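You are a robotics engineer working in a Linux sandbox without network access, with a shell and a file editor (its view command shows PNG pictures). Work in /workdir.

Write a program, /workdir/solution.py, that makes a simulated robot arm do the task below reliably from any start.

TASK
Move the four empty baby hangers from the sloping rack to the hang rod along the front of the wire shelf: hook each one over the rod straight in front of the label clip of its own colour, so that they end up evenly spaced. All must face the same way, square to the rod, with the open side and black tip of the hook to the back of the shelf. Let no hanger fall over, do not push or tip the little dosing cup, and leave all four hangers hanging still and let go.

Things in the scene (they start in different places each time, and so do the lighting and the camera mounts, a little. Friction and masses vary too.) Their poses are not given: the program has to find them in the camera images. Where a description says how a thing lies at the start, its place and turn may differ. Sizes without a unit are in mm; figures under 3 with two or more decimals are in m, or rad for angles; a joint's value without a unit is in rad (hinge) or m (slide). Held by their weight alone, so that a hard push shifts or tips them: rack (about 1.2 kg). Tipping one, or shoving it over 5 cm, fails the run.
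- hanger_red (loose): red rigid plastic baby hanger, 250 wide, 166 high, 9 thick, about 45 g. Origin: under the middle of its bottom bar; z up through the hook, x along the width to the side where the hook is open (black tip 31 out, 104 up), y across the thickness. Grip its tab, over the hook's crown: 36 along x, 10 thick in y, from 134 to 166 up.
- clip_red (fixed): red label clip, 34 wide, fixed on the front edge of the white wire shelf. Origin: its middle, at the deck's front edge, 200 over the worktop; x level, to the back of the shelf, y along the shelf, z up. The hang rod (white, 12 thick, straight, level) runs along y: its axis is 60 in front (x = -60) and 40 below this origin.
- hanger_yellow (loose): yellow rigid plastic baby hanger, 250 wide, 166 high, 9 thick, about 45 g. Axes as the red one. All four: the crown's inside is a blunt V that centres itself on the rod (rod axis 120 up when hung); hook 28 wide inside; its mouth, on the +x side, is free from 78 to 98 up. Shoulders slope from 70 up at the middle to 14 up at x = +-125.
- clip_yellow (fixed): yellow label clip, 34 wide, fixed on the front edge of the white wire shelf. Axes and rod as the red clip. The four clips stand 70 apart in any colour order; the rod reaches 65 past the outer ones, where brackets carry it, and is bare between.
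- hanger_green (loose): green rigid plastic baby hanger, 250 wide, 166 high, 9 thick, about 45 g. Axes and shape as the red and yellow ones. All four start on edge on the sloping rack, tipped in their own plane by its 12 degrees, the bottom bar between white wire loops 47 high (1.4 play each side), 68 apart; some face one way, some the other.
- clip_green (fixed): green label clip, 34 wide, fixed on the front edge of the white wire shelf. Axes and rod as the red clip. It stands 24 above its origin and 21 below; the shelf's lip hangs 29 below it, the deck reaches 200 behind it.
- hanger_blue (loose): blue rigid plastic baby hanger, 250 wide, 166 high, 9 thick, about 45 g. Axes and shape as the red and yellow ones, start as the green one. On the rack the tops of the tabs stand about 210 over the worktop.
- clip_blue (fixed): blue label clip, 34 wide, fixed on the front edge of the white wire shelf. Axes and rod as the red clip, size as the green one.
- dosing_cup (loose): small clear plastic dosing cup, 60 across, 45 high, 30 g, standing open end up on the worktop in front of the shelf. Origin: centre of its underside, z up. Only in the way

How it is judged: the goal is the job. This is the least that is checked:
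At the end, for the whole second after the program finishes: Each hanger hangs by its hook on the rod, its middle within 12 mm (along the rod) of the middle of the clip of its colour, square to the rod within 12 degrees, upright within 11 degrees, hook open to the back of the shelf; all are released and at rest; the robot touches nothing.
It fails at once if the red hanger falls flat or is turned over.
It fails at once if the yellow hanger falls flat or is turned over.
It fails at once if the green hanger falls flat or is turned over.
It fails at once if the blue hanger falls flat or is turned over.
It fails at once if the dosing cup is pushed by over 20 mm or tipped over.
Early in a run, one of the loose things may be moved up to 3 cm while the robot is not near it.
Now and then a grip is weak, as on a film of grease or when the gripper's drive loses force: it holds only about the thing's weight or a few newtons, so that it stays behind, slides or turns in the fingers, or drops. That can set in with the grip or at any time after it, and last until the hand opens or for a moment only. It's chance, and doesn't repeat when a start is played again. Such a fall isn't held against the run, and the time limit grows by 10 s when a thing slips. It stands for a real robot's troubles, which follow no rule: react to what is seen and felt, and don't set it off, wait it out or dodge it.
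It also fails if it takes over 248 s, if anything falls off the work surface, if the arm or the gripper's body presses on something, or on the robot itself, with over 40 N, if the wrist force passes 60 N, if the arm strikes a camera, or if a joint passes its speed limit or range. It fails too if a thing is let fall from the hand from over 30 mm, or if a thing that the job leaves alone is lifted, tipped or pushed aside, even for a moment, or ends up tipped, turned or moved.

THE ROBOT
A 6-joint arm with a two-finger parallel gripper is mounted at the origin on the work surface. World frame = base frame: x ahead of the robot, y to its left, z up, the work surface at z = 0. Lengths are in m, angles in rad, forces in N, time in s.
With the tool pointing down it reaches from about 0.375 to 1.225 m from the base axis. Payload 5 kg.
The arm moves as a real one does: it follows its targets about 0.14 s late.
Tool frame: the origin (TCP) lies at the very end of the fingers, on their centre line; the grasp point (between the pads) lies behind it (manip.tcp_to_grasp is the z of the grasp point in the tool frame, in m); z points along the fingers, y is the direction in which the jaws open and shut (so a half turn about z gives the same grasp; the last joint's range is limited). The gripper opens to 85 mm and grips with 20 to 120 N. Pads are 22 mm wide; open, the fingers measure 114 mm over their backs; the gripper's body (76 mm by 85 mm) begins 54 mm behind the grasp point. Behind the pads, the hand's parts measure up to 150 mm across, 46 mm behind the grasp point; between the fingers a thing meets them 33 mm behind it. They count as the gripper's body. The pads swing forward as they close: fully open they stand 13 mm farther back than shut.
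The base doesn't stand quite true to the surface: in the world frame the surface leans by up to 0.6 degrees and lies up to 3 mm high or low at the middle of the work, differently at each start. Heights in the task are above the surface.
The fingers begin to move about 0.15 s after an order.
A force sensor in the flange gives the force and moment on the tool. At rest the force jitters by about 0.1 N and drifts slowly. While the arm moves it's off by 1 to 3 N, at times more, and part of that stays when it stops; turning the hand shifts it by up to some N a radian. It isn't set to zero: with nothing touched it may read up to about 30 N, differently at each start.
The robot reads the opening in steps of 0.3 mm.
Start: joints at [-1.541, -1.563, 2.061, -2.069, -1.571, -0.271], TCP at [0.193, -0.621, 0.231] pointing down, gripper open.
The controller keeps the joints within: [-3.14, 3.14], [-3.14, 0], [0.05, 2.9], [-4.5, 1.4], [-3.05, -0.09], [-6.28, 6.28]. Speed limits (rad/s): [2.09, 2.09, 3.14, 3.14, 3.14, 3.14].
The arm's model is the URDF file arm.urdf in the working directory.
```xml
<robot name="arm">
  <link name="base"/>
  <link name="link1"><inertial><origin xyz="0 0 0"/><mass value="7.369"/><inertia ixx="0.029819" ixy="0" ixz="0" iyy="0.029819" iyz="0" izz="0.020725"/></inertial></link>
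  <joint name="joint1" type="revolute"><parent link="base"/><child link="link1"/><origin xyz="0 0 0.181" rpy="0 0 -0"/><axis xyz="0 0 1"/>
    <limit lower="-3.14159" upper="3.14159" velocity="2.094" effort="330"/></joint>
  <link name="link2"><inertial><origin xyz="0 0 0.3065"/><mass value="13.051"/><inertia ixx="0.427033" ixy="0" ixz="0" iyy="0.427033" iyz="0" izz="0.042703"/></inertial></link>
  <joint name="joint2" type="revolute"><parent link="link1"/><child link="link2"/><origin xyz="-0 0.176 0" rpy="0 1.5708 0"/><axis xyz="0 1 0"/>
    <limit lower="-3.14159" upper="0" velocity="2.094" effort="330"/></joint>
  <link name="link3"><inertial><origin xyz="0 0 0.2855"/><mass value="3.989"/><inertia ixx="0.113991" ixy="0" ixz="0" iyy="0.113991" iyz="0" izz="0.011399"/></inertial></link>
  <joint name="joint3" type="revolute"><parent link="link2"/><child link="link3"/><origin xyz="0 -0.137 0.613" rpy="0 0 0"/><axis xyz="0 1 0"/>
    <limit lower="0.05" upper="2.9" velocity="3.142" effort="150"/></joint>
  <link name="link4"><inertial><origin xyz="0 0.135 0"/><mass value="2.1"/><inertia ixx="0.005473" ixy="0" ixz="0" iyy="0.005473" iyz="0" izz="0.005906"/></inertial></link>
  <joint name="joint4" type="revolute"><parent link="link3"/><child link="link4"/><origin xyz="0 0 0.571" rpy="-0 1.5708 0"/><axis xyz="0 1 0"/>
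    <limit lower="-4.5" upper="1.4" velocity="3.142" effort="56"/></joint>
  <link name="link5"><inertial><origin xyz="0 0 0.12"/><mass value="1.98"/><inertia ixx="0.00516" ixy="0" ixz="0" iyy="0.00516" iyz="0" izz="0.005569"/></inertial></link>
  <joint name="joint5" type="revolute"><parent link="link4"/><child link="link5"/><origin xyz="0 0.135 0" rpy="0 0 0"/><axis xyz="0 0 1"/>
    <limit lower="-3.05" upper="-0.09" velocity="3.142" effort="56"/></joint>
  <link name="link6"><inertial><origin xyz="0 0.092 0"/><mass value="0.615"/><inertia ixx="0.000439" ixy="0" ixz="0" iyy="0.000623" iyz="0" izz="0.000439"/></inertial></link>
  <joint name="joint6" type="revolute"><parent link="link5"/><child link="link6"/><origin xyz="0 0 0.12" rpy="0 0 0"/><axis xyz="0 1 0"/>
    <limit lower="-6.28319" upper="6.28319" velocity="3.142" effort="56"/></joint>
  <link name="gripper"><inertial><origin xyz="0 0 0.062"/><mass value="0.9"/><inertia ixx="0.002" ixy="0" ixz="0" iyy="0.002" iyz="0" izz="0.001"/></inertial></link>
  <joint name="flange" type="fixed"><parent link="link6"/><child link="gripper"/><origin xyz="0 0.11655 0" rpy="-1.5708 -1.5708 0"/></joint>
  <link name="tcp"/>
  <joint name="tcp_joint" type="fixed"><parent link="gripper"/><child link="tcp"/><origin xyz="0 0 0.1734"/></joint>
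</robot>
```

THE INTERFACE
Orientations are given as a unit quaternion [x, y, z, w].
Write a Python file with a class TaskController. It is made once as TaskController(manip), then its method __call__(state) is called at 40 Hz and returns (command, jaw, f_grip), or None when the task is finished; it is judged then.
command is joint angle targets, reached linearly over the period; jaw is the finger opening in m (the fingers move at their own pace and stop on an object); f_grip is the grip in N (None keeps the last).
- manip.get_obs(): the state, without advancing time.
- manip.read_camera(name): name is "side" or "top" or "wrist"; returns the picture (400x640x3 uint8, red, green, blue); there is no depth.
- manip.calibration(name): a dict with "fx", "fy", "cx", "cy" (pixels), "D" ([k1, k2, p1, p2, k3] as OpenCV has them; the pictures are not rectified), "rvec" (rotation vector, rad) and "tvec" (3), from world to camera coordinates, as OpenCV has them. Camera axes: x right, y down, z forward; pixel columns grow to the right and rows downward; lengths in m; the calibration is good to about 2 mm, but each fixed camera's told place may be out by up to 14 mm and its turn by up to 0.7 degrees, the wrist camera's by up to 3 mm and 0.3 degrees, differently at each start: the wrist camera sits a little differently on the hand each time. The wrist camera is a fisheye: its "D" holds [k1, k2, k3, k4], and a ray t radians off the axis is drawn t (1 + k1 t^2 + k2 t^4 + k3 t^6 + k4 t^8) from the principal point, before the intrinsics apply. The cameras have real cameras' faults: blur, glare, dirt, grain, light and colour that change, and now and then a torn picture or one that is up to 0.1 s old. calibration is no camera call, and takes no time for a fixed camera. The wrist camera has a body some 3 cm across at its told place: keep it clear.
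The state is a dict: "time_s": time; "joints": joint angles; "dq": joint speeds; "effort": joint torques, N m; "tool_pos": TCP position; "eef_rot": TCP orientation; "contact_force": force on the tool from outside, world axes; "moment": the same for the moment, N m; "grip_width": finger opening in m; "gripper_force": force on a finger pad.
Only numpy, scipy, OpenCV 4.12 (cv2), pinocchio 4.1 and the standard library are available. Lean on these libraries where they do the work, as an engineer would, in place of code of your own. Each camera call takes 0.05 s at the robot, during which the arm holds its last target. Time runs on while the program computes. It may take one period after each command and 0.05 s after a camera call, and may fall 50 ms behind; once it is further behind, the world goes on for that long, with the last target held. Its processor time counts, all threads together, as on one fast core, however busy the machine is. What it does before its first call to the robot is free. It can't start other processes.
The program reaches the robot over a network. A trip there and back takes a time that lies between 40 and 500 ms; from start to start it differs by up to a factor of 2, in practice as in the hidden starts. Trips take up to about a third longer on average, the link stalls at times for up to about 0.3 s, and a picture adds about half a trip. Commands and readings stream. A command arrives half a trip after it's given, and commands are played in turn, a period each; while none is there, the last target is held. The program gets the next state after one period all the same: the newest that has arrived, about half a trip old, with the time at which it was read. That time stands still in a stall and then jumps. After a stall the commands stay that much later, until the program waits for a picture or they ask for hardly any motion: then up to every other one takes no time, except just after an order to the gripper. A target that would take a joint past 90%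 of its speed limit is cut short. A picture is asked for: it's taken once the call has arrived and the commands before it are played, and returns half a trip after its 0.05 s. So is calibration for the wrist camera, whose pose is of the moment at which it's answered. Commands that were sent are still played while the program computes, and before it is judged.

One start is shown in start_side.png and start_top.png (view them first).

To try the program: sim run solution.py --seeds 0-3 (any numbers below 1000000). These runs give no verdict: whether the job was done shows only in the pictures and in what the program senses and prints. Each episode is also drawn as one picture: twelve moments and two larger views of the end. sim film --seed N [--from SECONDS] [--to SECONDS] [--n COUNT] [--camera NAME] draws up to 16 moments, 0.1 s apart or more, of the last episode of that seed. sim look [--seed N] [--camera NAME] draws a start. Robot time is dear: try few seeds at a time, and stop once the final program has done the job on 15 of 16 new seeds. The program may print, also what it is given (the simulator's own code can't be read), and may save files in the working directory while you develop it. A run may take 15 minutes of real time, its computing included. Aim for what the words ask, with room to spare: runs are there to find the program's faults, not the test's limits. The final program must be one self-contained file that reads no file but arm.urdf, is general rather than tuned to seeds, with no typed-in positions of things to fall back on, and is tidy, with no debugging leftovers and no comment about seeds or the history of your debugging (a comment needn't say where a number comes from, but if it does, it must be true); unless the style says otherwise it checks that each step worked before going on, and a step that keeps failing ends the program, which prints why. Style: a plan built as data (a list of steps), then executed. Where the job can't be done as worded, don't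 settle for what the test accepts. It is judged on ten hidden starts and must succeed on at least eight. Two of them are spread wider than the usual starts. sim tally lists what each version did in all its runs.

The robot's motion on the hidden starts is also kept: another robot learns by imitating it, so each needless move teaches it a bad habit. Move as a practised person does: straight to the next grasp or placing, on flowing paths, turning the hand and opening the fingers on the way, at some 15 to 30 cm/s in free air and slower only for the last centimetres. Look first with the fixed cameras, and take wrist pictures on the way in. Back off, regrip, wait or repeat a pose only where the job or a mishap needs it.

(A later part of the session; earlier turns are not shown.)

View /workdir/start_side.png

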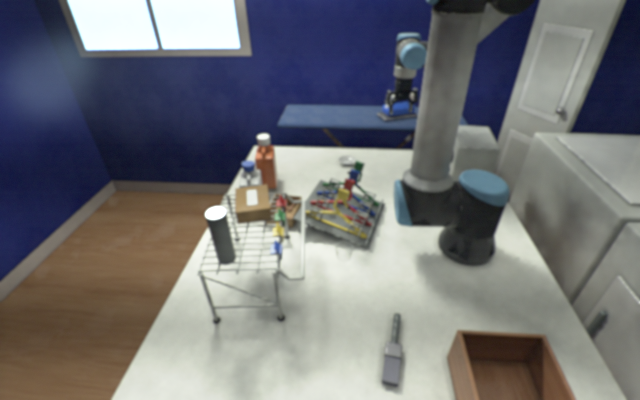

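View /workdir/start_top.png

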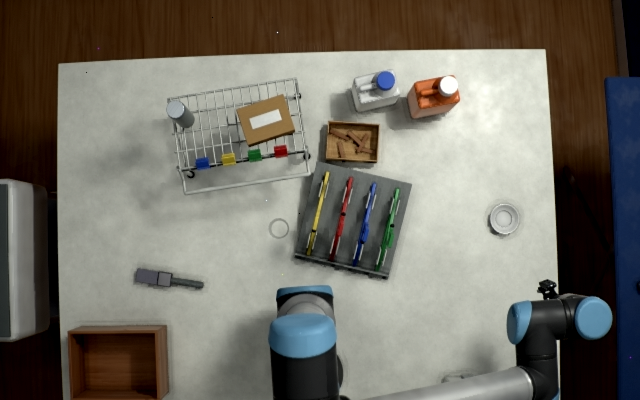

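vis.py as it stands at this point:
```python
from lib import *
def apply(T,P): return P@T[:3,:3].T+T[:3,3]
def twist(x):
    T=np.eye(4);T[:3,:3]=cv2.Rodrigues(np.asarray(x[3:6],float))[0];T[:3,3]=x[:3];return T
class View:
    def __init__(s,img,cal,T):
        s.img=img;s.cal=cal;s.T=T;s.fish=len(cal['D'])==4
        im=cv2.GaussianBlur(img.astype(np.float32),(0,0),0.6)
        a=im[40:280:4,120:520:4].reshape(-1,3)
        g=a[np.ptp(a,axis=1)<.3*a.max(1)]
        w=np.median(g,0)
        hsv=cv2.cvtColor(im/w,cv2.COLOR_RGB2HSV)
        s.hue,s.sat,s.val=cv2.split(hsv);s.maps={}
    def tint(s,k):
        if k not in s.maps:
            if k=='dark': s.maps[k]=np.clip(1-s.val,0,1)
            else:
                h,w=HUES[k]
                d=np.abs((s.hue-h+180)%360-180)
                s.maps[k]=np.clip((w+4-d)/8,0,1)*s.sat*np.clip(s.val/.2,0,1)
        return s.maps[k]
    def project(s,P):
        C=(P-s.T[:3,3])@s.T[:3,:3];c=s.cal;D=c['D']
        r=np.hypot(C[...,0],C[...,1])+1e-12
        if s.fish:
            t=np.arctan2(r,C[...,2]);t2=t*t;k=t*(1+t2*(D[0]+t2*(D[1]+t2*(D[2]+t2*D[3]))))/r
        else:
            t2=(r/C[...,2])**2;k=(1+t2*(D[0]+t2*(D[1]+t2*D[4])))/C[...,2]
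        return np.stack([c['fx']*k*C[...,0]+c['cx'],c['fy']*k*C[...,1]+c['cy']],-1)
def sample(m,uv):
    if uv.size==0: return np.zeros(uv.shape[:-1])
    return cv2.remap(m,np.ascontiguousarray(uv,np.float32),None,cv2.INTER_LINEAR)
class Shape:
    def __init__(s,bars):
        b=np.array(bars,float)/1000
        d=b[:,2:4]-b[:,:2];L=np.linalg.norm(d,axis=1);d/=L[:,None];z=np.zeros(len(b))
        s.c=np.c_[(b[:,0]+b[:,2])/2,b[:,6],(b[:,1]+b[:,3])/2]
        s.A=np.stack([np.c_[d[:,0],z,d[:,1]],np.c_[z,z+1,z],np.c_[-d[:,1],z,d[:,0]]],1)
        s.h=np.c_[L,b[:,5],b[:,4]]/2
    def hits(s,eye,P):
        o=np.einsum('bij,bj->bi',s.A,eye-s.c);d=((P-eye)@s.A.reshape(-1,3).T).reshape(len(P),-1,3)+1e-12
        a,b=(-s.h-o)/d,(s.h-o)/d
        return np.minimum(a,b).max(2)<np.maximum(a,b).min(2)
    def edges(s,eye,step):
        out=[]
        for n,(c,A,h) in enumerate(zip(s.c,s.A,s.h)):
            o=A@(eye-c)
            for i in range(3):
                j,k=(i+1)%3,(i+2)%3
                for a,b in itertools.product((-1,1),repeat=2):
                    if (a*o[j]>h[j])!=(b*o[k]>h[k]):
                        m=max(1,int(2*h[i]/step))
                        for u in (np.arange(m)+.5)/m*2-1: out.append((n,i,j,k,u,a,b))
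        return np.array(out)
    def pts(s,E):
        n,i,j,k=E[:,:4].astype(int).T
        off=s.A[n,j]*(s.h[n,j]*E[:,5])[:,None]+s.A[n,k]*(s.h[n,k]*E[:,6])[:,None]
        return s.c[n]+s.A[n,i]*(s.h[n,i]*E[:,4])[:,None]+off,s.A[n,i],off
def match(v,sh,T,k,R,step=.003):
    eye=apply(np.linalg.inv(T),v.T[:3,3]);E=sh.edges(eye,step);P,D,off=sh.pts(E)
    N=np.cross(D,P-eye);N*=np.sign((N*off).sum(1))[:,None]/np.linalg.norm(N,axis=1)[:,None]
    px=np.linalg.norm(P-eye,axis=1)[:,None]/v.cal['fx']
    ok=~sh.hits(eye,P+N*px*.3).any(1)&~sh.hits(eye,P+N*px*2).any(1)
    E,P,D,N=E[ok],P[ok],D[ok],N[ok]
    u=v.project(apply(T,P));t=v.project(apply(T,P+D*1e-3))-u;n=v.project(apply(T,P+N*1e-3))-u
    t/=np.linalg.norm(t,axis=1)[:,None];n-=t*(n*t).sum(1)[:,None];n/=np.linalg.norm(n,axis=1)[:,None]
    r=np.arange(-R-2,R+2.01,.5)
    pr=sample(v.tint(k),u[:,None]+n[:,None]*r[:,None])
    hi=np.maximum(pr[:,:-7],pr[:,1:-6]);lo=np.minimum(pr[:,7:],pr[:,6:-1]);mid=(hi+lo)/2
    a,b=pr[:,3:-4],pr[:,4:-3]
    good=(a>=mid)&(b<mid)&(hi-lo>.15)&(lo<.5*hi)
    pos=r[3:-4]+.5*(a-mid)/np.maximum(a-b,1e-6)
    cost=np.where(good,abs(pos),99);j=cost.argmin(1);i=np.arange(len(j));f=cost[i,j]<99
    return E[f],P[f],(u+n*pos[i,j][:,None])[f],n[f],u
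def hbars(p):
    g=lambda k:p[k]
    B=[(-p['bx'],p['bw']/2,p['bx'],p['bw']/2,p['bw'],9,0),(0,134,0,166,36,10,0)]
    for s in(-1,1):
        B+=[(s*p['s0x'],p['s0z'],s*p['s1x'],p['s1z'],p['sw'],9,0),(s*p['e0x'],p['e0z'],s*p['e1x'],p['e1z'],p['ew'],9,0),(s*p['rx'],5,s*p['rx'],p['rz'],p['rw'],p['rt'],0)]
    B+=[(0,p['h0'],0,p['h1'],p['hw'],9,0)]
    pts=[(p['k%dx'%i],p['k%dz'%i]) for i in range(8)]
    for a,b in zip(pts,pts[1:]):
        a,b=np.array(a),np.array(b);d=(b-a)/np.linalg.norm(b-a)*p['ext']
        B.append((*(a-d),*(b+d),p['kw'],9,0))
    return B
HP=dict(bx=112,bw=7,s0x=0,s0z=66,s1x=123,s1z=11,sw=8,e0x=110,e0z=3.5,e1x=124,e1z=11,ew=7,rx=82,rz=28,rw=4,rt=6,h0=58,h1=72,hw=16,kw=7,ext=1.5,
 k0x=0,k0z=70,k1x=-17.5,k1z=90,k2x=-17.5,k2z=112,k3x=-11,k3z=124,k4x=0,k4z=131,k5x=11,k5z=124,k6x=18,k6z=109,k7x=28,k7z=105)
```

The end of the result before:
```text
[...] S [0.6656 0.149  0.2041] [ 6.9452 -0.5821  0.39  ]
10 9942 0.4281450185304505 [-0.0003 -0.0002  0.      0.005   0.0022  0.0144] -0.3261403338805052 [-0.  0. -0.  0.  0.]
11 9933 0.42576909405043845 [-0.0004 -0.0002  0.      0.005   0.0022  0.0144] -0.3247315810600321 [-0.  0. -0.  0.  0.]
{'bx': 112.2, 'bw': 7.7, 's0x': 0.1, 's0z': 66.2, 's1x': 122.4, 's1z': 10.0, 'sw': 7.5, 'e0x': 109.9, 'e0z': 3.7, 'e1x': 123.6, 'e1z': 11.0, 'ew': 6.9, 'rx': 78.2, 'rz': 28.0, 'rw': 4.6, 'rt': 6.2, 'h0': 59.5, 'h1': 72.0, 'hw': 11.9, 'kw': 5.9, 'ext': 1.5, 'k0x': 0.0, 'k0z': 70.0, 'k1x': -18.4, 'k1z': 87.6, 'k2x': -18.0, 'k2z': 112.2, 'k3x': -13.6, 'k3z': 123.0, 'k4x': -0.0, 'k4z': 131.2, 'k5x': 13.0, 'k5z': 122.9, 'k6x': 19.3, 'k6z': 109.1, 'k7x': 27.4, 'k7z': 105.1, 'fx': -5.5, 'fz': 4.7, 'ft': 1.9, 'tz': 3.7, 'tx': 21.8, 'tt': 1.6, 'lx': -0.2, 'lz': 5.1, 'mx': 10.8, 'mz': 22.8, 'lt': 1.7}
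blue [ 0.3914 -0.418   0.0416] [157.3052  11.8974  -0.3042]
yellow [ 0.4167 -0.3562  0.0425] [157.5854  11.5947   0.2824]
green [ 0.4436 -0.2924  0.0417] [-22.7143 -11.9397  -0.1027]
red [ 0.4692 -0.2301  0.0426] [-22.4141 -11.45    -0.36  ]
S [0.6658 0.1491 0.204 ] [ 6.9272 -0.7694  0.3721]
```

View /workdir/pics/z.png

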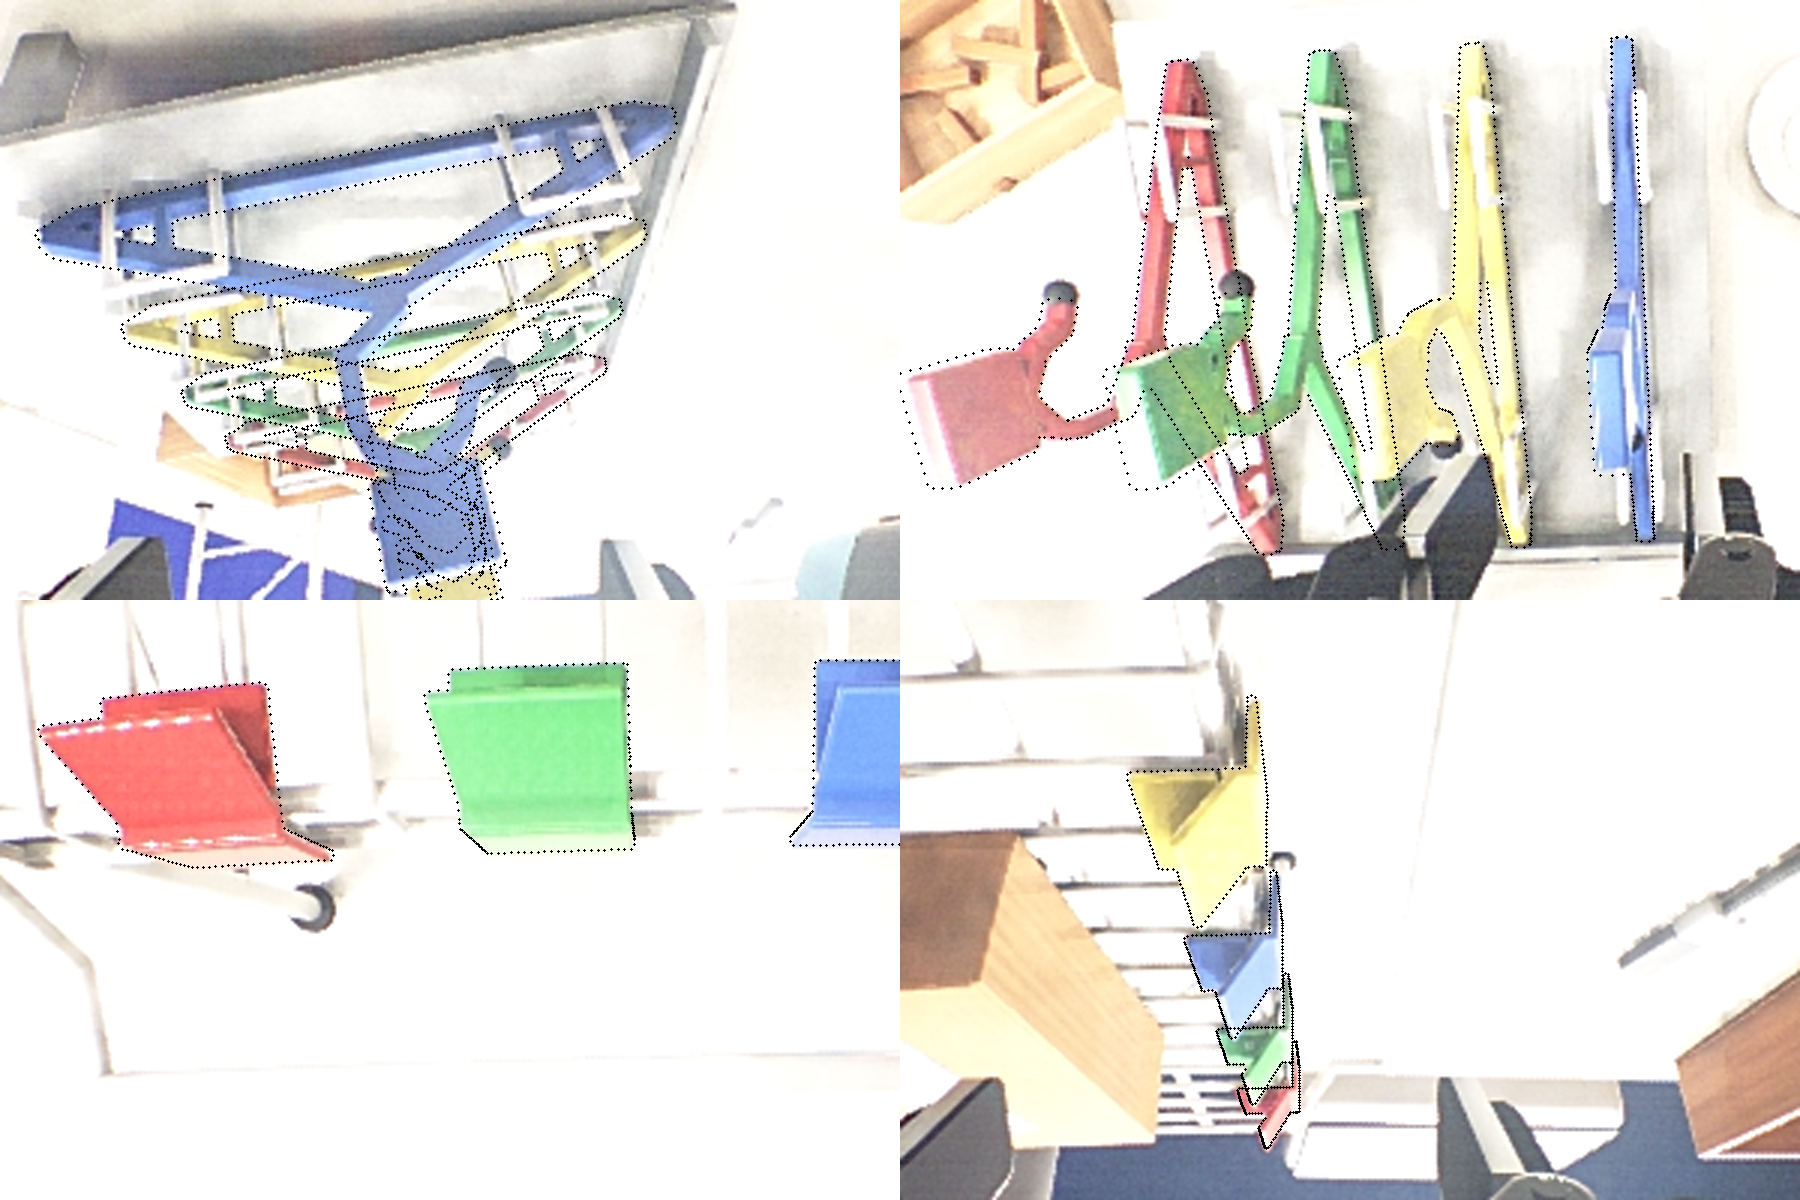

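```bash
cd /workdir; export OMP_NUM_THREADS=1 OPENBLAS_NUM_THREADS=1; cat > v.py <<'E'
from vis import *
import pickle,glob
np.set_printoptions(precision=2,suppress=True,linewidth=150)
top,c,log=pickle.load(open(sorted(glob.glob('/workdir/data/q_*'))[0],'rb'))
P,he,p=pickle.load(open('data/ba.pkl','rb'));H,S=rough(top,c);off=S[2]
def cbars(p):
    return [(p['fx'],-21,p['fx'],p['fz'],p['ft'],34,0),(p['fx'],p['tz'],p['tx'],p['tz'],p['tt'],34,0),(p['lx'],p['lz'],p['mx'],p['mz'],p['lt'],34,0)]
hs,cs=Shape(hbars(p)),Shape(cbars(p))
def camfit(v,items,sig,Rs=(4,3,2,2,2)):
    T0=v.T.copy();x=np.zeros(7)
    for R in Rs:
        v.T=T0@twist(x);M=[(T,match(v,sh,T,k,R,.001)) for sh,T,k in items]
        def f(x):
            v.T=T0@twist(x);return np.concatenate([((v.project(apply(T,m[1]))-m[2])*m[3]).sum(1)+x[6] for T,m in M if len(m[0])]+[x/sig])
        e=f(x);J=np.stack([(f(x+d*1e-5)-e)/1e-5 for d in np.eye(7)],1);dx=0*x
        for _ in range(8):
            w=1/(1+((e+J@dx)/(R/5))**2);w[-7:]=1;dx=-np.linalg.solve(J.T@(J*w[:,None]),J.T@(w*e))
        x=x+dx
    return x[:3]*1e3,np.degrees(x[3:6]),x[6].round(2),len(e),np.median(abs(f(x))).round(2)
for i in range(1,16):
    im,cal,st,q=log[i];v=View(im,cal,camT(cal))
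    items=[(hs,P[k],k) for k in HUES]*(i not in(15,13))+[(cs,P['S']@pose([0,off[k],0]),k) for k in HUES]*(i>9)
    print(i,*camfit(v,items,np.array([.01]*3+[.03]*3+[1])))
a=Arm()
print('fingers')
fs=Shape([(0,-13-25,0,-13,22,7,s*46.25) for s in(-1,1)])
for f in sorted(glob.glob('data/p_*')):
    d=pickle.load(open(f,'rb'));v=View(d['wrist'],d['wrist_cal'],camT(d['wrist_cal']))
    print(*camfit(v,[(fs,a.fk(d['st']['joints']),'dark')],np.array([.003]*3+[1e-5,1e-5,.02]+[.01]),(8,6,4,3,2,2)))
E
python3 v.py
```

```text
1 [-0.22 -1.19 -1.7 ] [0.13 0.15 0.85] -0.47 2918 0.41
2 [ 0.94  0.53 -1.45] [ 0.32 -0.01  0.67] -0.51 2279 0.48
3 [ 1.4   0.6  -0.43] [ 0.4  -0.14  0.69] -0.31 2373 0.41
4 [-0.4   1.23  1.05] [0.46 0.05 0.96] -0.41 2849 0.4
5 [-0.71 -0.95 -0.45] [0.17 0.22 0.72] -0.29 2704 0.41
6 [-1.34 -0.28 -0.5 ] [0.27 0.31 0.82] -0.31 2780 0.44
7 [ 0.83 -0.67 -0.46] [ 0.25 -0.04  0.74] -0.1 2702 0.33
8 [-0.04 -0.49 -0.12] [0.27 0.09 0.72] -0.21 2733 0.37
9 [-0.1  -2.   -1.09] [0.09 0.07 0.86] -0.07 2605 0.37
10 [-0.41 -0.39 -0.06] [0.18 0.13 0.8 ] -0.37 4035 0.47
11 [-0.06 -0.92 -0.24] [0.03 0.03 0.77] -0.31 3002 0.52
12 [-1.37 -0.63  0.14] [0.18 0.22 0.86] -0.32 3581 0.49
13 [1.54 0.76 1.4 ] [ 0.61 -0.17  0.67] -0.71 648 0.25
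14 [-0.69 -0.53  0.12] [0.21 0.17 0.82] -0.4 3736 0.45
15 [-2.4   1.12 -1.09] [0.5  0.62 1.54] -0.16 465 0.45
fingers
[-1.07 -3.05 -0.32] [ 0.   -0.   -1.25] -0.0 137 0.3
[-0.39 -1.13  2.16] [ 0.  -0.  -0.9] -0.0 127 0.24
[-0.87 -1.11  1.97] [ 0.   -0.    0.25] 0.0 97 0.17
[ 1.68 -2.17  0.88] [ 0.   -0.   -0.86] -0.0 137 0.29
[-1.19  1.35  0.1 ] [ 0.  -0.  -1.2] -0.0 133 0.24
[-0.3   0.42 -1.15] [ 0.   -0.   -0.75] -0.0 120 0.24
[-1.05 -1.55  2.63] [ 0.   -0.   -0.81] -0.0 115 0.2
[ 0.91 -1.73  0.74] [0.   0.   0.03] -0.0 93 0.22
```

```bash
cd /workdir; cat > v.py <<'E'
from vis import *
import pickle,glob
np.set_printoptions(precision=3,suppress=True,linewidth=150)
cups=[(326,392),(1159-840,393),(344,1031-600),(1165-840,1022-600),(310,418),(1218-840,395),(306,1009-600),(1242-840,1055-600)]
cl=[((161,304),(315,269)),((1097-840,207),(1252-840,182)),((190,226),(346,206)),((923-840,298),(1077-840,282)),((62,300),(219,286)),((1049-840,297),(1205-840,298)),((103,248),(256,211)),((964-840,255),(1120-840,249))]
for f,cu,k in zip(sorted(glob.glob('data/p_*')),cups,cl):
    d=pickle.load(open(f,'rb'));g=lambda p,z:back(d['top_cal'],[p[0]/2+109.75,p[1]/2+29.75],z)[0]
    a,b=g(k[0],.21),g(k[1],.21);u=(a-b)/np.linalg.norm(a-b);x=np.cross(u,[0,0,1]);c=g(cu,.03)-(a+b)/2
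    print('cup from rod: x %.3f  y %.3f'%(c@x+.068,c@u),(a+b)/2)
    v=View(d['top'],d['top_cal'],camT(d['top_cal']))
E
python3 v.py
```

```text
cup from rod: x -0.085  y -0.077 [0.589 0.202 0.21 ]
cup from rod: x -0.184  y 0.072 [0.681 0.086 0.21 ]
cup from rod: x -0.224  y -0.057 [0.679 0.152 0.21 ]
cup from rod: x -0.124  y -0.192 [0.572 0.328 0.21 ]
cup from rod: x -0.111  y -0.200 [0.567 0.324 0.21 ]
cup from rod: x -0.053  y -0.117 [0.56  0.152 0.21 ]
cup from rod: x -0.198  y -0.099 [0.656 0.265 0.21 ]
cup from rod: x -0.206  y -0.255 [0.617 0.267 0.21 ]
```

```bash
cd /workdir; cat > head.py <<'E'
"""Hang four baby hangers on the shelf's rod, each in front of the clip of its colour.

The overhead camera gives a rough layout. The wrist camera then measures each hanger just
before it is gripped, and the clips and the held hanger just before it is hooked on, by
fitting box models to the outlines of the coloured things. Units: m, rad, N, s.
"""
import itertools
from collections import namedtuple

import cv2
import numpy as np
import pinocchio as pin
from scipy.interpolate import PchipInterpolator
from scipy.ndimage import convolve1d
from scipy.spatial.transform import Rotation

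cv2.setNumThreads(1)
DT = 1 / 40


# ---------------------------------------------------------------- geometry

def pose(x=0.0, y=0.0, z=0.0, yaw=0.0, pitch=0.0, roll=0.0):
    T = np.eye(4)
    T[:3, :3] = pin.rpy.rpyToMatrix(float(roll), float(pitch), float(yaw))
    T[:3, 3] = x, y, z
    return T


def coords(T):
    """The inverse of pose(): x, y, z, yaw, pitch, roll."""
    return np.r_[T[:3, 3], pin.rpy.matrixToRpy(T[:3, :3].copy())[::-1]]


def apply(T, points):
    return np.asarray(points) @ T[:3, :3].T + T[:3, 3]


def unit(v):
    return v / np.linalg.norm(v, axis=-1, keepdims=True)


def grid(*axes):
    return np.stack(np.meshgrid(*axes, indexing="ij"), -1)


def span(half, step):
    return np.arange(-round(half / step), round(half / step) + 1) * step


inv = np.linalg.inv
HALF_TURN = pose(yaw=np.pi)
POINT_DOWN = pose(roll=np.pi)


class Shape:
    """A union of boxes, each a bar in the x-z plane: (x0, z0, x1, z1, width, thickness, y), mm."""

    def __init__(self, bars):
        b = np.array(bars, float) / 1000
        along = np.c_[b[:, 2] - b[:, 0], np.zeros(len(b)), b[:, 3] - b[:, 1]]
        across = np.tile([0.0, 1.0, 0.0], (len(b), 1))
        self.centre = np.c_[(b[:, 0] + b[:, 2]) / 2, b[:, 6], (b[:, 1] + b[:, 3]) / 2]
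        self.axes = np.stack([unit(along), across, np.cross(unit(along), across)], 1)
        self.half = np.c_[np.linalg.norm(along, axis=1), b[:, 5], b[:, 4]] / 2
        rows = []
        for c, axes, h in zip(self.centre, self.axes, self.half):
            for i, sj, sk in itertools.product(range(3), (-1, 1), (-1, 1)):
                j, k = (i + 1) % 3, (i + 2) % 3
                count = int(np.sqrt(2 * h[i] / 0.0005)) + 1
                for u in (2 * np.arange(count) + 1) / count - 1:
                    point = c + u * h[i] * axes[i] + sj * h[j] * axes[j] + sk * h[k] * axes[k]
                    rows.append((point, axes[i], sj * axes[j], sk * axes[k]))
        self.edges = np.array(rows)

    def hides(self, eye, points):
        """Whether the ray from the eye meets a box before it gets to each point, and at all."""
        start = np.einsum("bij,bj->bi", self.axes, eye - self.centre)
        ray = ((points - eye) @ self.axes.reshape(-1, 3).T).reshape(len(points), *start.shape)
        a, b = (-self.half - start) / (ray + 1e-12), (self.half - start) / (ray + 1e-12)
        near, far = np.minimum(a, b).max(2), np.maximum(a, b).min(2)
        return ((near < far) & (near < 1)).any(1), (near < far).any(1)

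    def outline(self, eye):
        """Points on the silhouette seen from the eye, with their tangents and outward normals."""
        point, tangent, face_a, face_b = self.edges.transpose(1, 0, 2)
        ray = point - eye
        rim = (ray * face_a).sum(1) * (ray * face_b).sum(1) < 0
        point, tangent, ray = point[rim], tangent[rim], ray[rim]
        normal = unit(np.cross(tangent, ray))
        normal *= np.sign((normal * (face_a + face_b)[rim]).sum(1))[:, None]
        free = ~(self.hides(eye, point + 0.0002 * normal)[1]
                 | self.hides(eye, point + 0.002 * normal)[1])
        return point[free], tangent[free], normal[free]


# ---------------------------------------------------------------- the things

HUES = {"red": (0, 12), "yellow": (52, 14), "green": (125, 48), "blue": (227, 16)}  # degrees, +-
HOOK_LINE = [(1, 70), (-18.5, 88), (-18, 112), (-13.5, 123), (0, 131.5), (13, 123), (19.5, 109),
             (27.5, 105)]
HANGER = Shape(
    [(-112, 3.7, 112, 3.7, 7.4, 9, 0), (0, 134, 0, 166, 36, 10, 0), (0, 60, 0, 72, 12, 9, 0)]
    + [(*a, *b, 6, 9, 0) for a, b in zip(HOOK_LINE, HOOK_LINE[1:])]
    + [bar for s in (-1, 1) for bar in ((0, 66, s * 122.5, 10, 7.5, 9, 0),
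                                        (s * 110, 3.7, s * 123.6, 11, 7, 9, 0),
                                        (s * 78, 5, s * 78, 28, 4.5, 6, 0))])
BLACK_TIP = np.array([0.031, 0.0, 0.104])
TAB = (0.0, 0.0, 0.150)
CLIP = Shape([(-5.5, -21, -5.5, 4.7, 2, 34, 0), (-5.5, 3.7, 21.8, 3.7, 1.8, 34, 0),
              (-0.2, 5.1, 10.8, 22.8, 1.8, 34, 0)])
OPEN_PADS = Shape([(0, -38, 0, -13, 22, 7, side * 46.25) for side in (-1, 1)])  # tool frame
CLIP_PITCH = 0.070
SHELF_HEIGHT = 0.200
ROD = pose(x=-0.060, z=-0.040)          # in a clip's frame
ROD_WHEN_HUNG = 0.120                   # height of the rod's axis in a hung hanger's frame
RACK_SLOPE = np.radians(12)
RACK_HEIGHT = 0.042                     # of a racked hanger's origin
CUP_RADIUS, CUP_HEIGHT = 0.030, 0.045


# ---------------------------------------------------------------- vision

def camera_pose(calibration):
    T = np.eye(4)
    T[:3, :3] = Rotation.from_rotvec(calibration["rvec"]).as_matrix()
    T[:3, 3] = calibration["tvec"]
    return inv(T)


def sample(image, pixels):
    flat = np.ascontiguousarray(pixels, np.float32).reshape(len(pixels), -1, 2)
    values = cv2.remap(image, flat, None, cv2.INTER_LINEAR)
    return values.reshape(pixels.shape[:-1] + image.shape[2:])


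class View:
    """A white-balanced picture, with the camera's pose and lens."""

    def __init__(self, image, lens, camera):
        self.lens, self.camera, self.tints = lens, camera, {}
        rgb = cv2.GaussianBlur(image.astype(np.float32), (0, 0), 0.6) + 1
        middle = rgb[40:280:4, 120:520:4].reshape(-1, 3)
        colourful = np.ptp(middle, axis=1) / middle.max(1)
        white = np.median(middle[colourful <= np.median(colourful)], axis=0)
        self.hue, self.saturation, self.value = cv2.split(
            cv2.cvtColor(rgb / white, cv2.COLOR_RGB2HSV))

    def tint(self, colour):
        """How strongly each pixel shows the colour (or "dark"), 0 to 1."""
        if colour == "dark":
            return np.clip(1 - self.value, 0, 1)
        if colour not in self.tints:
            hue, width = HUES[colour]
            off = np.abs(self.hue - hue)
            near = np.clip((width + 4 - np.minimum(off, 360 - off)) / 8, 0, 1)
            self.tints[colour] = near * self.saturation * np.minimum(self.value / 0.2, 1)
        return self.tints[colour]

    def eye(self, T):
        return apply(inv(T), self.camera[:3, 3])

    def project(self, points):
        x, y, z = np.moveaxis(apply(inv(self.camera), points), -1, 0)
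        lens, D, r = self.lens, self.lens["D"], np.hypot(x, y) + 1e-12
        if len(D) == 4:
            t, terms = np.arctan2(r, z), D
        else:
            t, terms = r / z, D[[0, 1, 4]]
        scale = t / r * np.polyval(np.r_[terms[::-1], 1], t * t)
        return np.stack([lens["fx"] * scale * x + lens["cx"],
                         lens["fy"] * scale * y + lens["cy"]], -1)


Part = namedtuple("Part", "shape colour offset", defaults=(np.eye(4),))


def search(view, parts, poses):
    """The pose, of those given, at which the outlines best part colour from background."""
    poses, score = np.array(poses), 0
    middle = poses[len(poses) // 2]
    for part in parts:
        eye = view.eye(middle @ part.offset)
        point, _, normal = (a[::2] for a in part.shape.outline(eye))
        reach = max(0.003, 1.3 * np.linalg.norm(eye) / view.lens["fx"]) * normal
        probes = apply(part.offset, np.r_[point - reach, point + reach])
        world = probes @ poses[:, :3, :3].transpose(0, 2, 1) + poses[:, None, :3, 3]
        tint = cv2.GaussianBlur(view.tint(part.colour), (0, 0), 1.0)
        inside, outside = np.split(sample(tint, view.project(world)), 2, axis=1)
        score = score + (inside - 0.7 * outside).mean(1)
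    return poses[np.argmax(score)]


def search_level(view, parts, T, half):
    """Search the level shifts of a pose, coarsely and then finely."""
    for reach, step in ((half, 0.005), (0.004, 0.002)):
        shifts = grid(span(reach, step), span(reach, step)).reshape(-1, 2)
        poses = np.tile(T, (len(shifts), 1, 1))
        poses[:, :2, 3] += shifts
        T = search(view, parts, poses)
    return T


def find_edges(view, part, T, radius):
    """Pair outline points with the nearest colour edges; also count the points in the picture."""
    point, tangent, normal = (a for a in part.shape.outline(view.eye(T @ part.offset)))
    pixel, along, out = view.project(apply(T @ part.offset, np.stack(
        [point, point + 0.001 * tangent, point + 0.001 * normal])))
    along, out = unit(along - pixel), out - pixel
    out = unit(out - along * (out * along).sum(1, keepdims=True))
    steps = span(radius + 2, 0.5)
    profile = sample(view.tint(part.colour), pixel[:, None] + out[:, None] * steps[:, None])
    high = np.maximum(profile[:, :-7], profile[:, 1:-6])
    low = np.minimum(profile[:, 7:], profile[:, 6:-1])
    before, after, level = profile[:, 3:-4], profile[:, 4:-3], (high + low) / 2
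    edge = (before >= level) & (after < level) & (high - low > 0.13) & (low < 0.5 * high)
    where = steps[3:-4] + 0.5 * (before - level) / np.maximum(before - after, 1e-6)
    nearest = np.where(edge, np.abs(where), np.inf).argmin(1)
    found = edge.any(1)
    target = pixel + out * where[np.arange(len(pixel)), nearest][:, None]
    in_picture = ((pixel > 2) & (pixel < np.array(view.value.shape[::-1]) - 3)).all(1)
    found &= in_picture
    return apply(part.offset, point[found]), target[found], out[found], in_picture.sum()


def fit(view, parts, start, prior, sigma, pivot=(0, 0, 0), radii=(6, 4, 3, 2, 2)):
    """Fit a pose to the colour edges. Returns it, and the share of the outline that matches.

    sigma is the prior's spread in the coordinates of pose(), taken about the pivot. A seventh
    unknown takes up the swelling or shrinking of outlines by blur and glare.
    """
    frame, back = prior @ pose(*pivot), inv(pose(*pivot))
    sigma = np.r_[sigma, 0.3]
    x = np.r_[coords(inv(frame) @ start @ inv(back)), 0]
    for radius in radii:
        edges = [find_edges(view, part, frame @ pose(*x[:6]) @ back, radius) for part in parts]
        point, target, out = (np.concatenate([e[i] for e in edges]) for i in range(3))
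        if len(point) < 20:
            return start, 0.0

        def misfit(x):
            pixel = view.project(apply(frame @ pose(*x[:6]) @ back, point))
            return ((pixel - target) * out).sum(1) + x[6]

        error = misfit(x)
        slope = np.stack([(misfit(x + 1e-5 * e) - error) / 1e-5 for e in np.eye(7)], 1)
        step = np.zeros(7)
        for _ in range(6):
            weighted = slope.T / (1 + ((error + slope @ step) / (radius / 3)) ** 2) / 4
            step = -np.linalg.solve(weighted @ slope + np.diag(sigma ** -2),
                                    weighted @ error + x / sigma ** 2)
        x = x + step
    match = np.sum(np.abs(misfit(x)) < 1) / sum(e[3] for e in edges)
    return frame @ pose(*x[:6]) @ back, match


def tip_evidence(view, colour, T):
    """Positive if the black tip is where the hanger's pose puts it, negative if opposite."""
    bright = np.median(sample(view.value, view.project(apply(T, HANGER.centre[:, None]))))
    votes = []
    for facing in (T, T @ HALF_TURN):
        eye = view.eye(facing)
        if HANGER.hides(eye, (BLACK_TIP + 0.006 * unit(eye - BLACK_TIP))[None])[0][0]:
            votes.append(0.0)
            continue
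        pixel = view.project(apply(facing, BLACK_TIP)) + grid(span(1, 1), span(1, 1))
        value = sample(view.value, pixel).min() / bright
        votes.append(np.clip((0.6 - value) / 0.25, -1, 1))
    return votes[0] - votes[1]


def plan_view(view, image, frame, xs, ys):
    """Resample a picture on a grid in the x-y plane of a frame."""
    return sample(image, view.project(apply(frame, grid(xs, ys, [0.0])[:, :, 0])))


MAP_STEP = 0.004
MAP_X, MAP_Y = 0.6 + span(0.42, MAP_STEP), span(0.7, MAP_STEP)


def clip_parts(lanes):
    return [Part(CLIP, colour, pose(y=y)) for colour, y in lanes.items()]


def find_shelf(top):
    """The frame in the middle of the row of clips and each colour's y in it, or None."""
    spots = []
    for colour in HUES:
        tint = plan_view(top, top.tint(colour), pose(z=SHELF_HEIGHT + 0.01), MAP_X, MAP_Y)
        blob = cv2.GaussianBlur(tint, (0, 0), 2) - 2 * cv2.blur(tint, (19, 19))
        peaks = np.argwhere(blob == cv2.dilate(blob, np.ones((7, 7))))
        i, j = peaks[np.argsort(-blob[tuple(peaks.T)])[:7]].T
        spots.append(np.c_[MAP_X[i], MAP_Y[j], blob[i, j]])
    rows = np.array(list(itertools.product(*spots)))
    middle = rows[..., :2].mean(1)
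    spread = rows[..., :2] - middle[:, None]
    lanes = (spread[..., 1].argsort(1).argsort(1) - 1.5) * CLIP_PITCH
    along = unit((spread * lanes[..., None]).sum(1))
    error = np.abs(spread - lanes[..., None] * along[:, None]).max((1, 2))
    best = np.argmax(rows[..., 2].mean(1) - 20 * error)
    if error[best] > 0.012:
        return None
    lanes = dict(zip(HUES, lanes[best]))
    T = pose(*middle[best], SHELF_HEIGHT, np.arctan2(-along[best, 0], along[best, 1]))
    T = search_level(top, clip_parts(lanes), T, 0.015)
    T, match = fit(top, clip_parts(lanes), T, T, [0.01, 0.01, 1e-4, 0.05, 1e-4, 1e-4], radii=(3, 2, 2))
    return (T, lanes) if match > 0.3 else None


def find_racked(top):
    """The poses of the hangers on the rack, each taken to face uphill, away from the robot."""
    tints = plan_view(top, cv2.merge([top.tint(c) for c in HUES]), pose(z=0.08), MAP_X, MAP_Y)
    tints, step, size = cv2.resize(tints, None, fx=0.5, fy=0.5, interpolation=cv2.INTER_AREA), 2 * MAP_STEP, 200
    best = -np.inf
    for yaw in np.radians(np.arange(-80, 81, 4)):
        turn = cv2.getRotationMatrix2D((tints.shape[1] / 2, tints.shape[0] / 2), -np.degrees(yaw), 1)
        turn[:, 2] += (size - np.array(tints.shape[1::-1])) / 2
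        bars = cv2.blur(cv2.warpAffine(tints, turn, (size, size)), (2, 31))
        bars = (bars[:, 3:-3] - bars[:, 6:] - bars[:, :-6]).reshape(-1, len(HUES))
        if bars.max(0).sum() > best:
            best = bars.max(0).sum()
            row, column = np.divmod(bars.argmax(0), size - 6)
            j, i = cv2.invertAffineTransform(turn) @ [column + 2.5, row, np.ones(len(HUES))]
            rough = [pose(MAP_X[0] + (a + 0.25) * step, MAP_Y[0] + (b + 0.25) * step, RACK_HEIGHT, yaw, -RACK_SLOPE)
                     for a, b in zip(i, j)]
    hangers = {}
    for colour, T in zip(HUES, rough):
        parts = [Part(HANGER, colour)]
        T = search_level(top, parts, T, 0.025)
        T, match = fit(top, parts, T, T, [0.01, 0.01, 1e-4, 0.05, 1e-4, 1e-4], radii=(3, 2, 2))
        if match < 0.25:
            return None
        hangers[colour] = T
    return hangers


def find_cup(top, shelf):
    """The middle of the cup's rim in the shelf's frame (x, y), and how clearly it shows."""
    step = 0.002
    xs, ys = -0.19 + span(0.19, step), span(0.33, step)
    shade = plan_view(top, np.log(top.value), shelf @ pose(z=CUP_HEIGHT - SHELF_HEIGHT), xs, ys)
    votes = []
    for angle in np.arange(24) * np.pi / 12:
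        inner, rim, outer = (
            cv2.warpAffine(shade, np.array([[1, 0, -r * np.sin(angle) / step], [0, 1, -r * np.cos(angle) / step]]),
                           shade.shape[::-1], borderMode=cv2.BORDER_REPLICATE)
            for r in CUP_RADIUS + np.array([-0.008, -0.002, 0.004]))
        votes.append(np.clip((inner + outer) / 2 - rim, -0.04, 0.04) / 0.04)
    ring = cv2.GaussianBlur(np.mean(votes, axis=0), (0, 0), 0.7)
    i, j = np.unravel_index(ring.argmax(), ring.shape)
    return np.array([xs[i], ys[j]]), ring[i, j]
E
cat > t1.py <<'E'
from head import *
import pickle,glob,time
np.set_printoptions(precision=3,suppress=True,linewidth=150)
for f in sorted(glob.glob('data/p_*')):
    d=pickle.load(open(f,'rb'));t=[time.time()];top=View(d['top'],d['top_cal'],camera_pose(d['top_cal']));t+=[time.time()]
    S=find_shelf(top);t+=[time.time()];H=find_racked(top);t+=[time.time()];c=find_cup(top,S[0]);t+=[time.time()]
    print(coords(S[0])[:4],c[0]+[.06,0],c[1],np.diff(t))
    print('   ',[(k,coords(T)[[0,1,3]],round(float(tip_evidence(top,k,T)),1)) for k,T in H.items()])
E
OMP_NUM_THREADS=1 OPENBLAS_NUM_THREADS=1 python3 t1.py
```

```text
[0.584 0.2   0.2   0.247] [-0.09  -0.076] 0.8620883 [0.01  0.042 0.152 0.026]
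    [('red', array([ 0.52 , -0.106, -0.105]), 1.2), ('yellow', array([ 0.504, -0.244, -0.115]), -0.7), ('green', array([ 0.511, -0.175, -0.112]), 0.7), ('blue', array([ 0.526, -0.039, -0.101]), -2.0)]
[0.676 0.085 0.2   0.178] [-0.188  0.07 ] 0.8171395 [0.008 0.042 0.165 0.024]
    [('red', array([ 0.509, -0.246,  0.021]), 1.4), ('yellow', array([ 0.512, -0.45 ,  0.016]), -1.0), ('green', array([ 0.51 , -0.314,  0.018]), 1.8), ('blue', array([ 0.511, -0.382,  0.017]), -2.0)]
[0.675 0.151 0.2   0.112] [-0.228 -0.056] 0.78137535 [0.005 0.041 0.159 0.023]
    [('red', array([ 0.473, -0.227, -0.404]), 1.3), ('yellow', array([ 0.421, -0.352, -0.402]), -1.1), ('green', array([ 0.447, -0.29 , -0.403]), 1.3), ('blue', array([ 0.393, -0.414, -0.407]), -1.9)]
[0.566 0.328 0.2   0.078] [-0.128 -0.192] 0.83742005 [0.005 0.036 0.148 0.023]
    [('red', array([ 0.446, -0.245, -0.21 ]), 1.4), ('yellow', array([ 0.489, -0.047, -0.214]), -1.5), ('green', array([ 0.476, -0.113, -0.215]), 0.7), ('blue', array([ 0.461, -0.18 , -0.214]), -1.5)]
[0.561 0.324 0.2   0.071] [-0.116 -0.2  ] 0.80635583 [0.004 0.041 0.147 0.022]
    [('red', array([ 0.497, -0.06 , -0.217]), 2.0), ('yellow', array([ 0.481, -0.126, -0.216]), -0.7), ('green', array([ 0.467, -0.192, -0.215]), 1.2), ('blue', array([ 0.451, -0.258, -0.215]), -1.3)]
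[ 0.555  0.152  0.2   -0.005] [-0.278 -0.09 ] 0.5411314 [0.004 0.036 0.133 0.023]
    [('red', array([ 0.503, -0.103, -0.15 ]), 2.0), ('yellow', array([ 0.494, -0.17 , -0.146]), -1.6), ('green', array([ 0.485, -0.238, -0.144]), 2.0), ('blue', array([ 0.474, -0.305, -0.14 ]), -2.0)]
[0.652 0.265 0.2   0.233] [-0.202 -0.104] 0.8290611 [0.004 0.032 0.135 0.025]
    [('red', array([ 0.564, -0.006,  0.043]), 2.0), ('yellow', array([ 0.572, -0.21 ,  0.03 ]), -1.0), ('green', array([ 0.569, -0.141,  0.036]), 2.0), ('blue', array([ 0.567, -0.073,  0.036]), -1.9)]
[0.612 0.267 0.2   0.061] [-0.212 -0.256] 0.7925975 [0.005 0.033 0.144 0.022]
    [('red', array([ 0.41 , -0.312, -0.314]), 1.4), ('yellow', array([ 0.366, -0.441, -0.33 ]), -0.2), ('green', array([ 0.43 , -0.248, -0.312]), 0.9), ('blue', array([ 0.388, -0.376, -0.316]), -1.0)]
```

```bash
cd /workdir; cat > v.py <<'E'
from head import *
import pickle,glob
cups=[(326,392),(1159-840,393),(344,1031-600),(1165-840,1022-600),(310,418),(1218-840,395),(306,1009-600),(1242-840,1055-600)]
o=[]
for f,c in zip(sorted(glob.glob('data/p_*')),cups):
    d=pickle.load(open(f,'rb'));x,y=c[0]//2+110,c[1]//2+30
    a=d['top'][y-25:y+25,x-25:x+25,::-1];o.append(cv2.resize(cv2.normalize(a,None,0,255,cv2.NORM_MINMAX),None,fx=7,fy=7,interpolation=cv2.INTER_CUBIC))
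cv2.imwrite('pics/z.png',np.vstack([np.hstack(o[:4]),np.hstack(o[4:])]))
E
python3 v.py
```

View /workdir/pics/z.png

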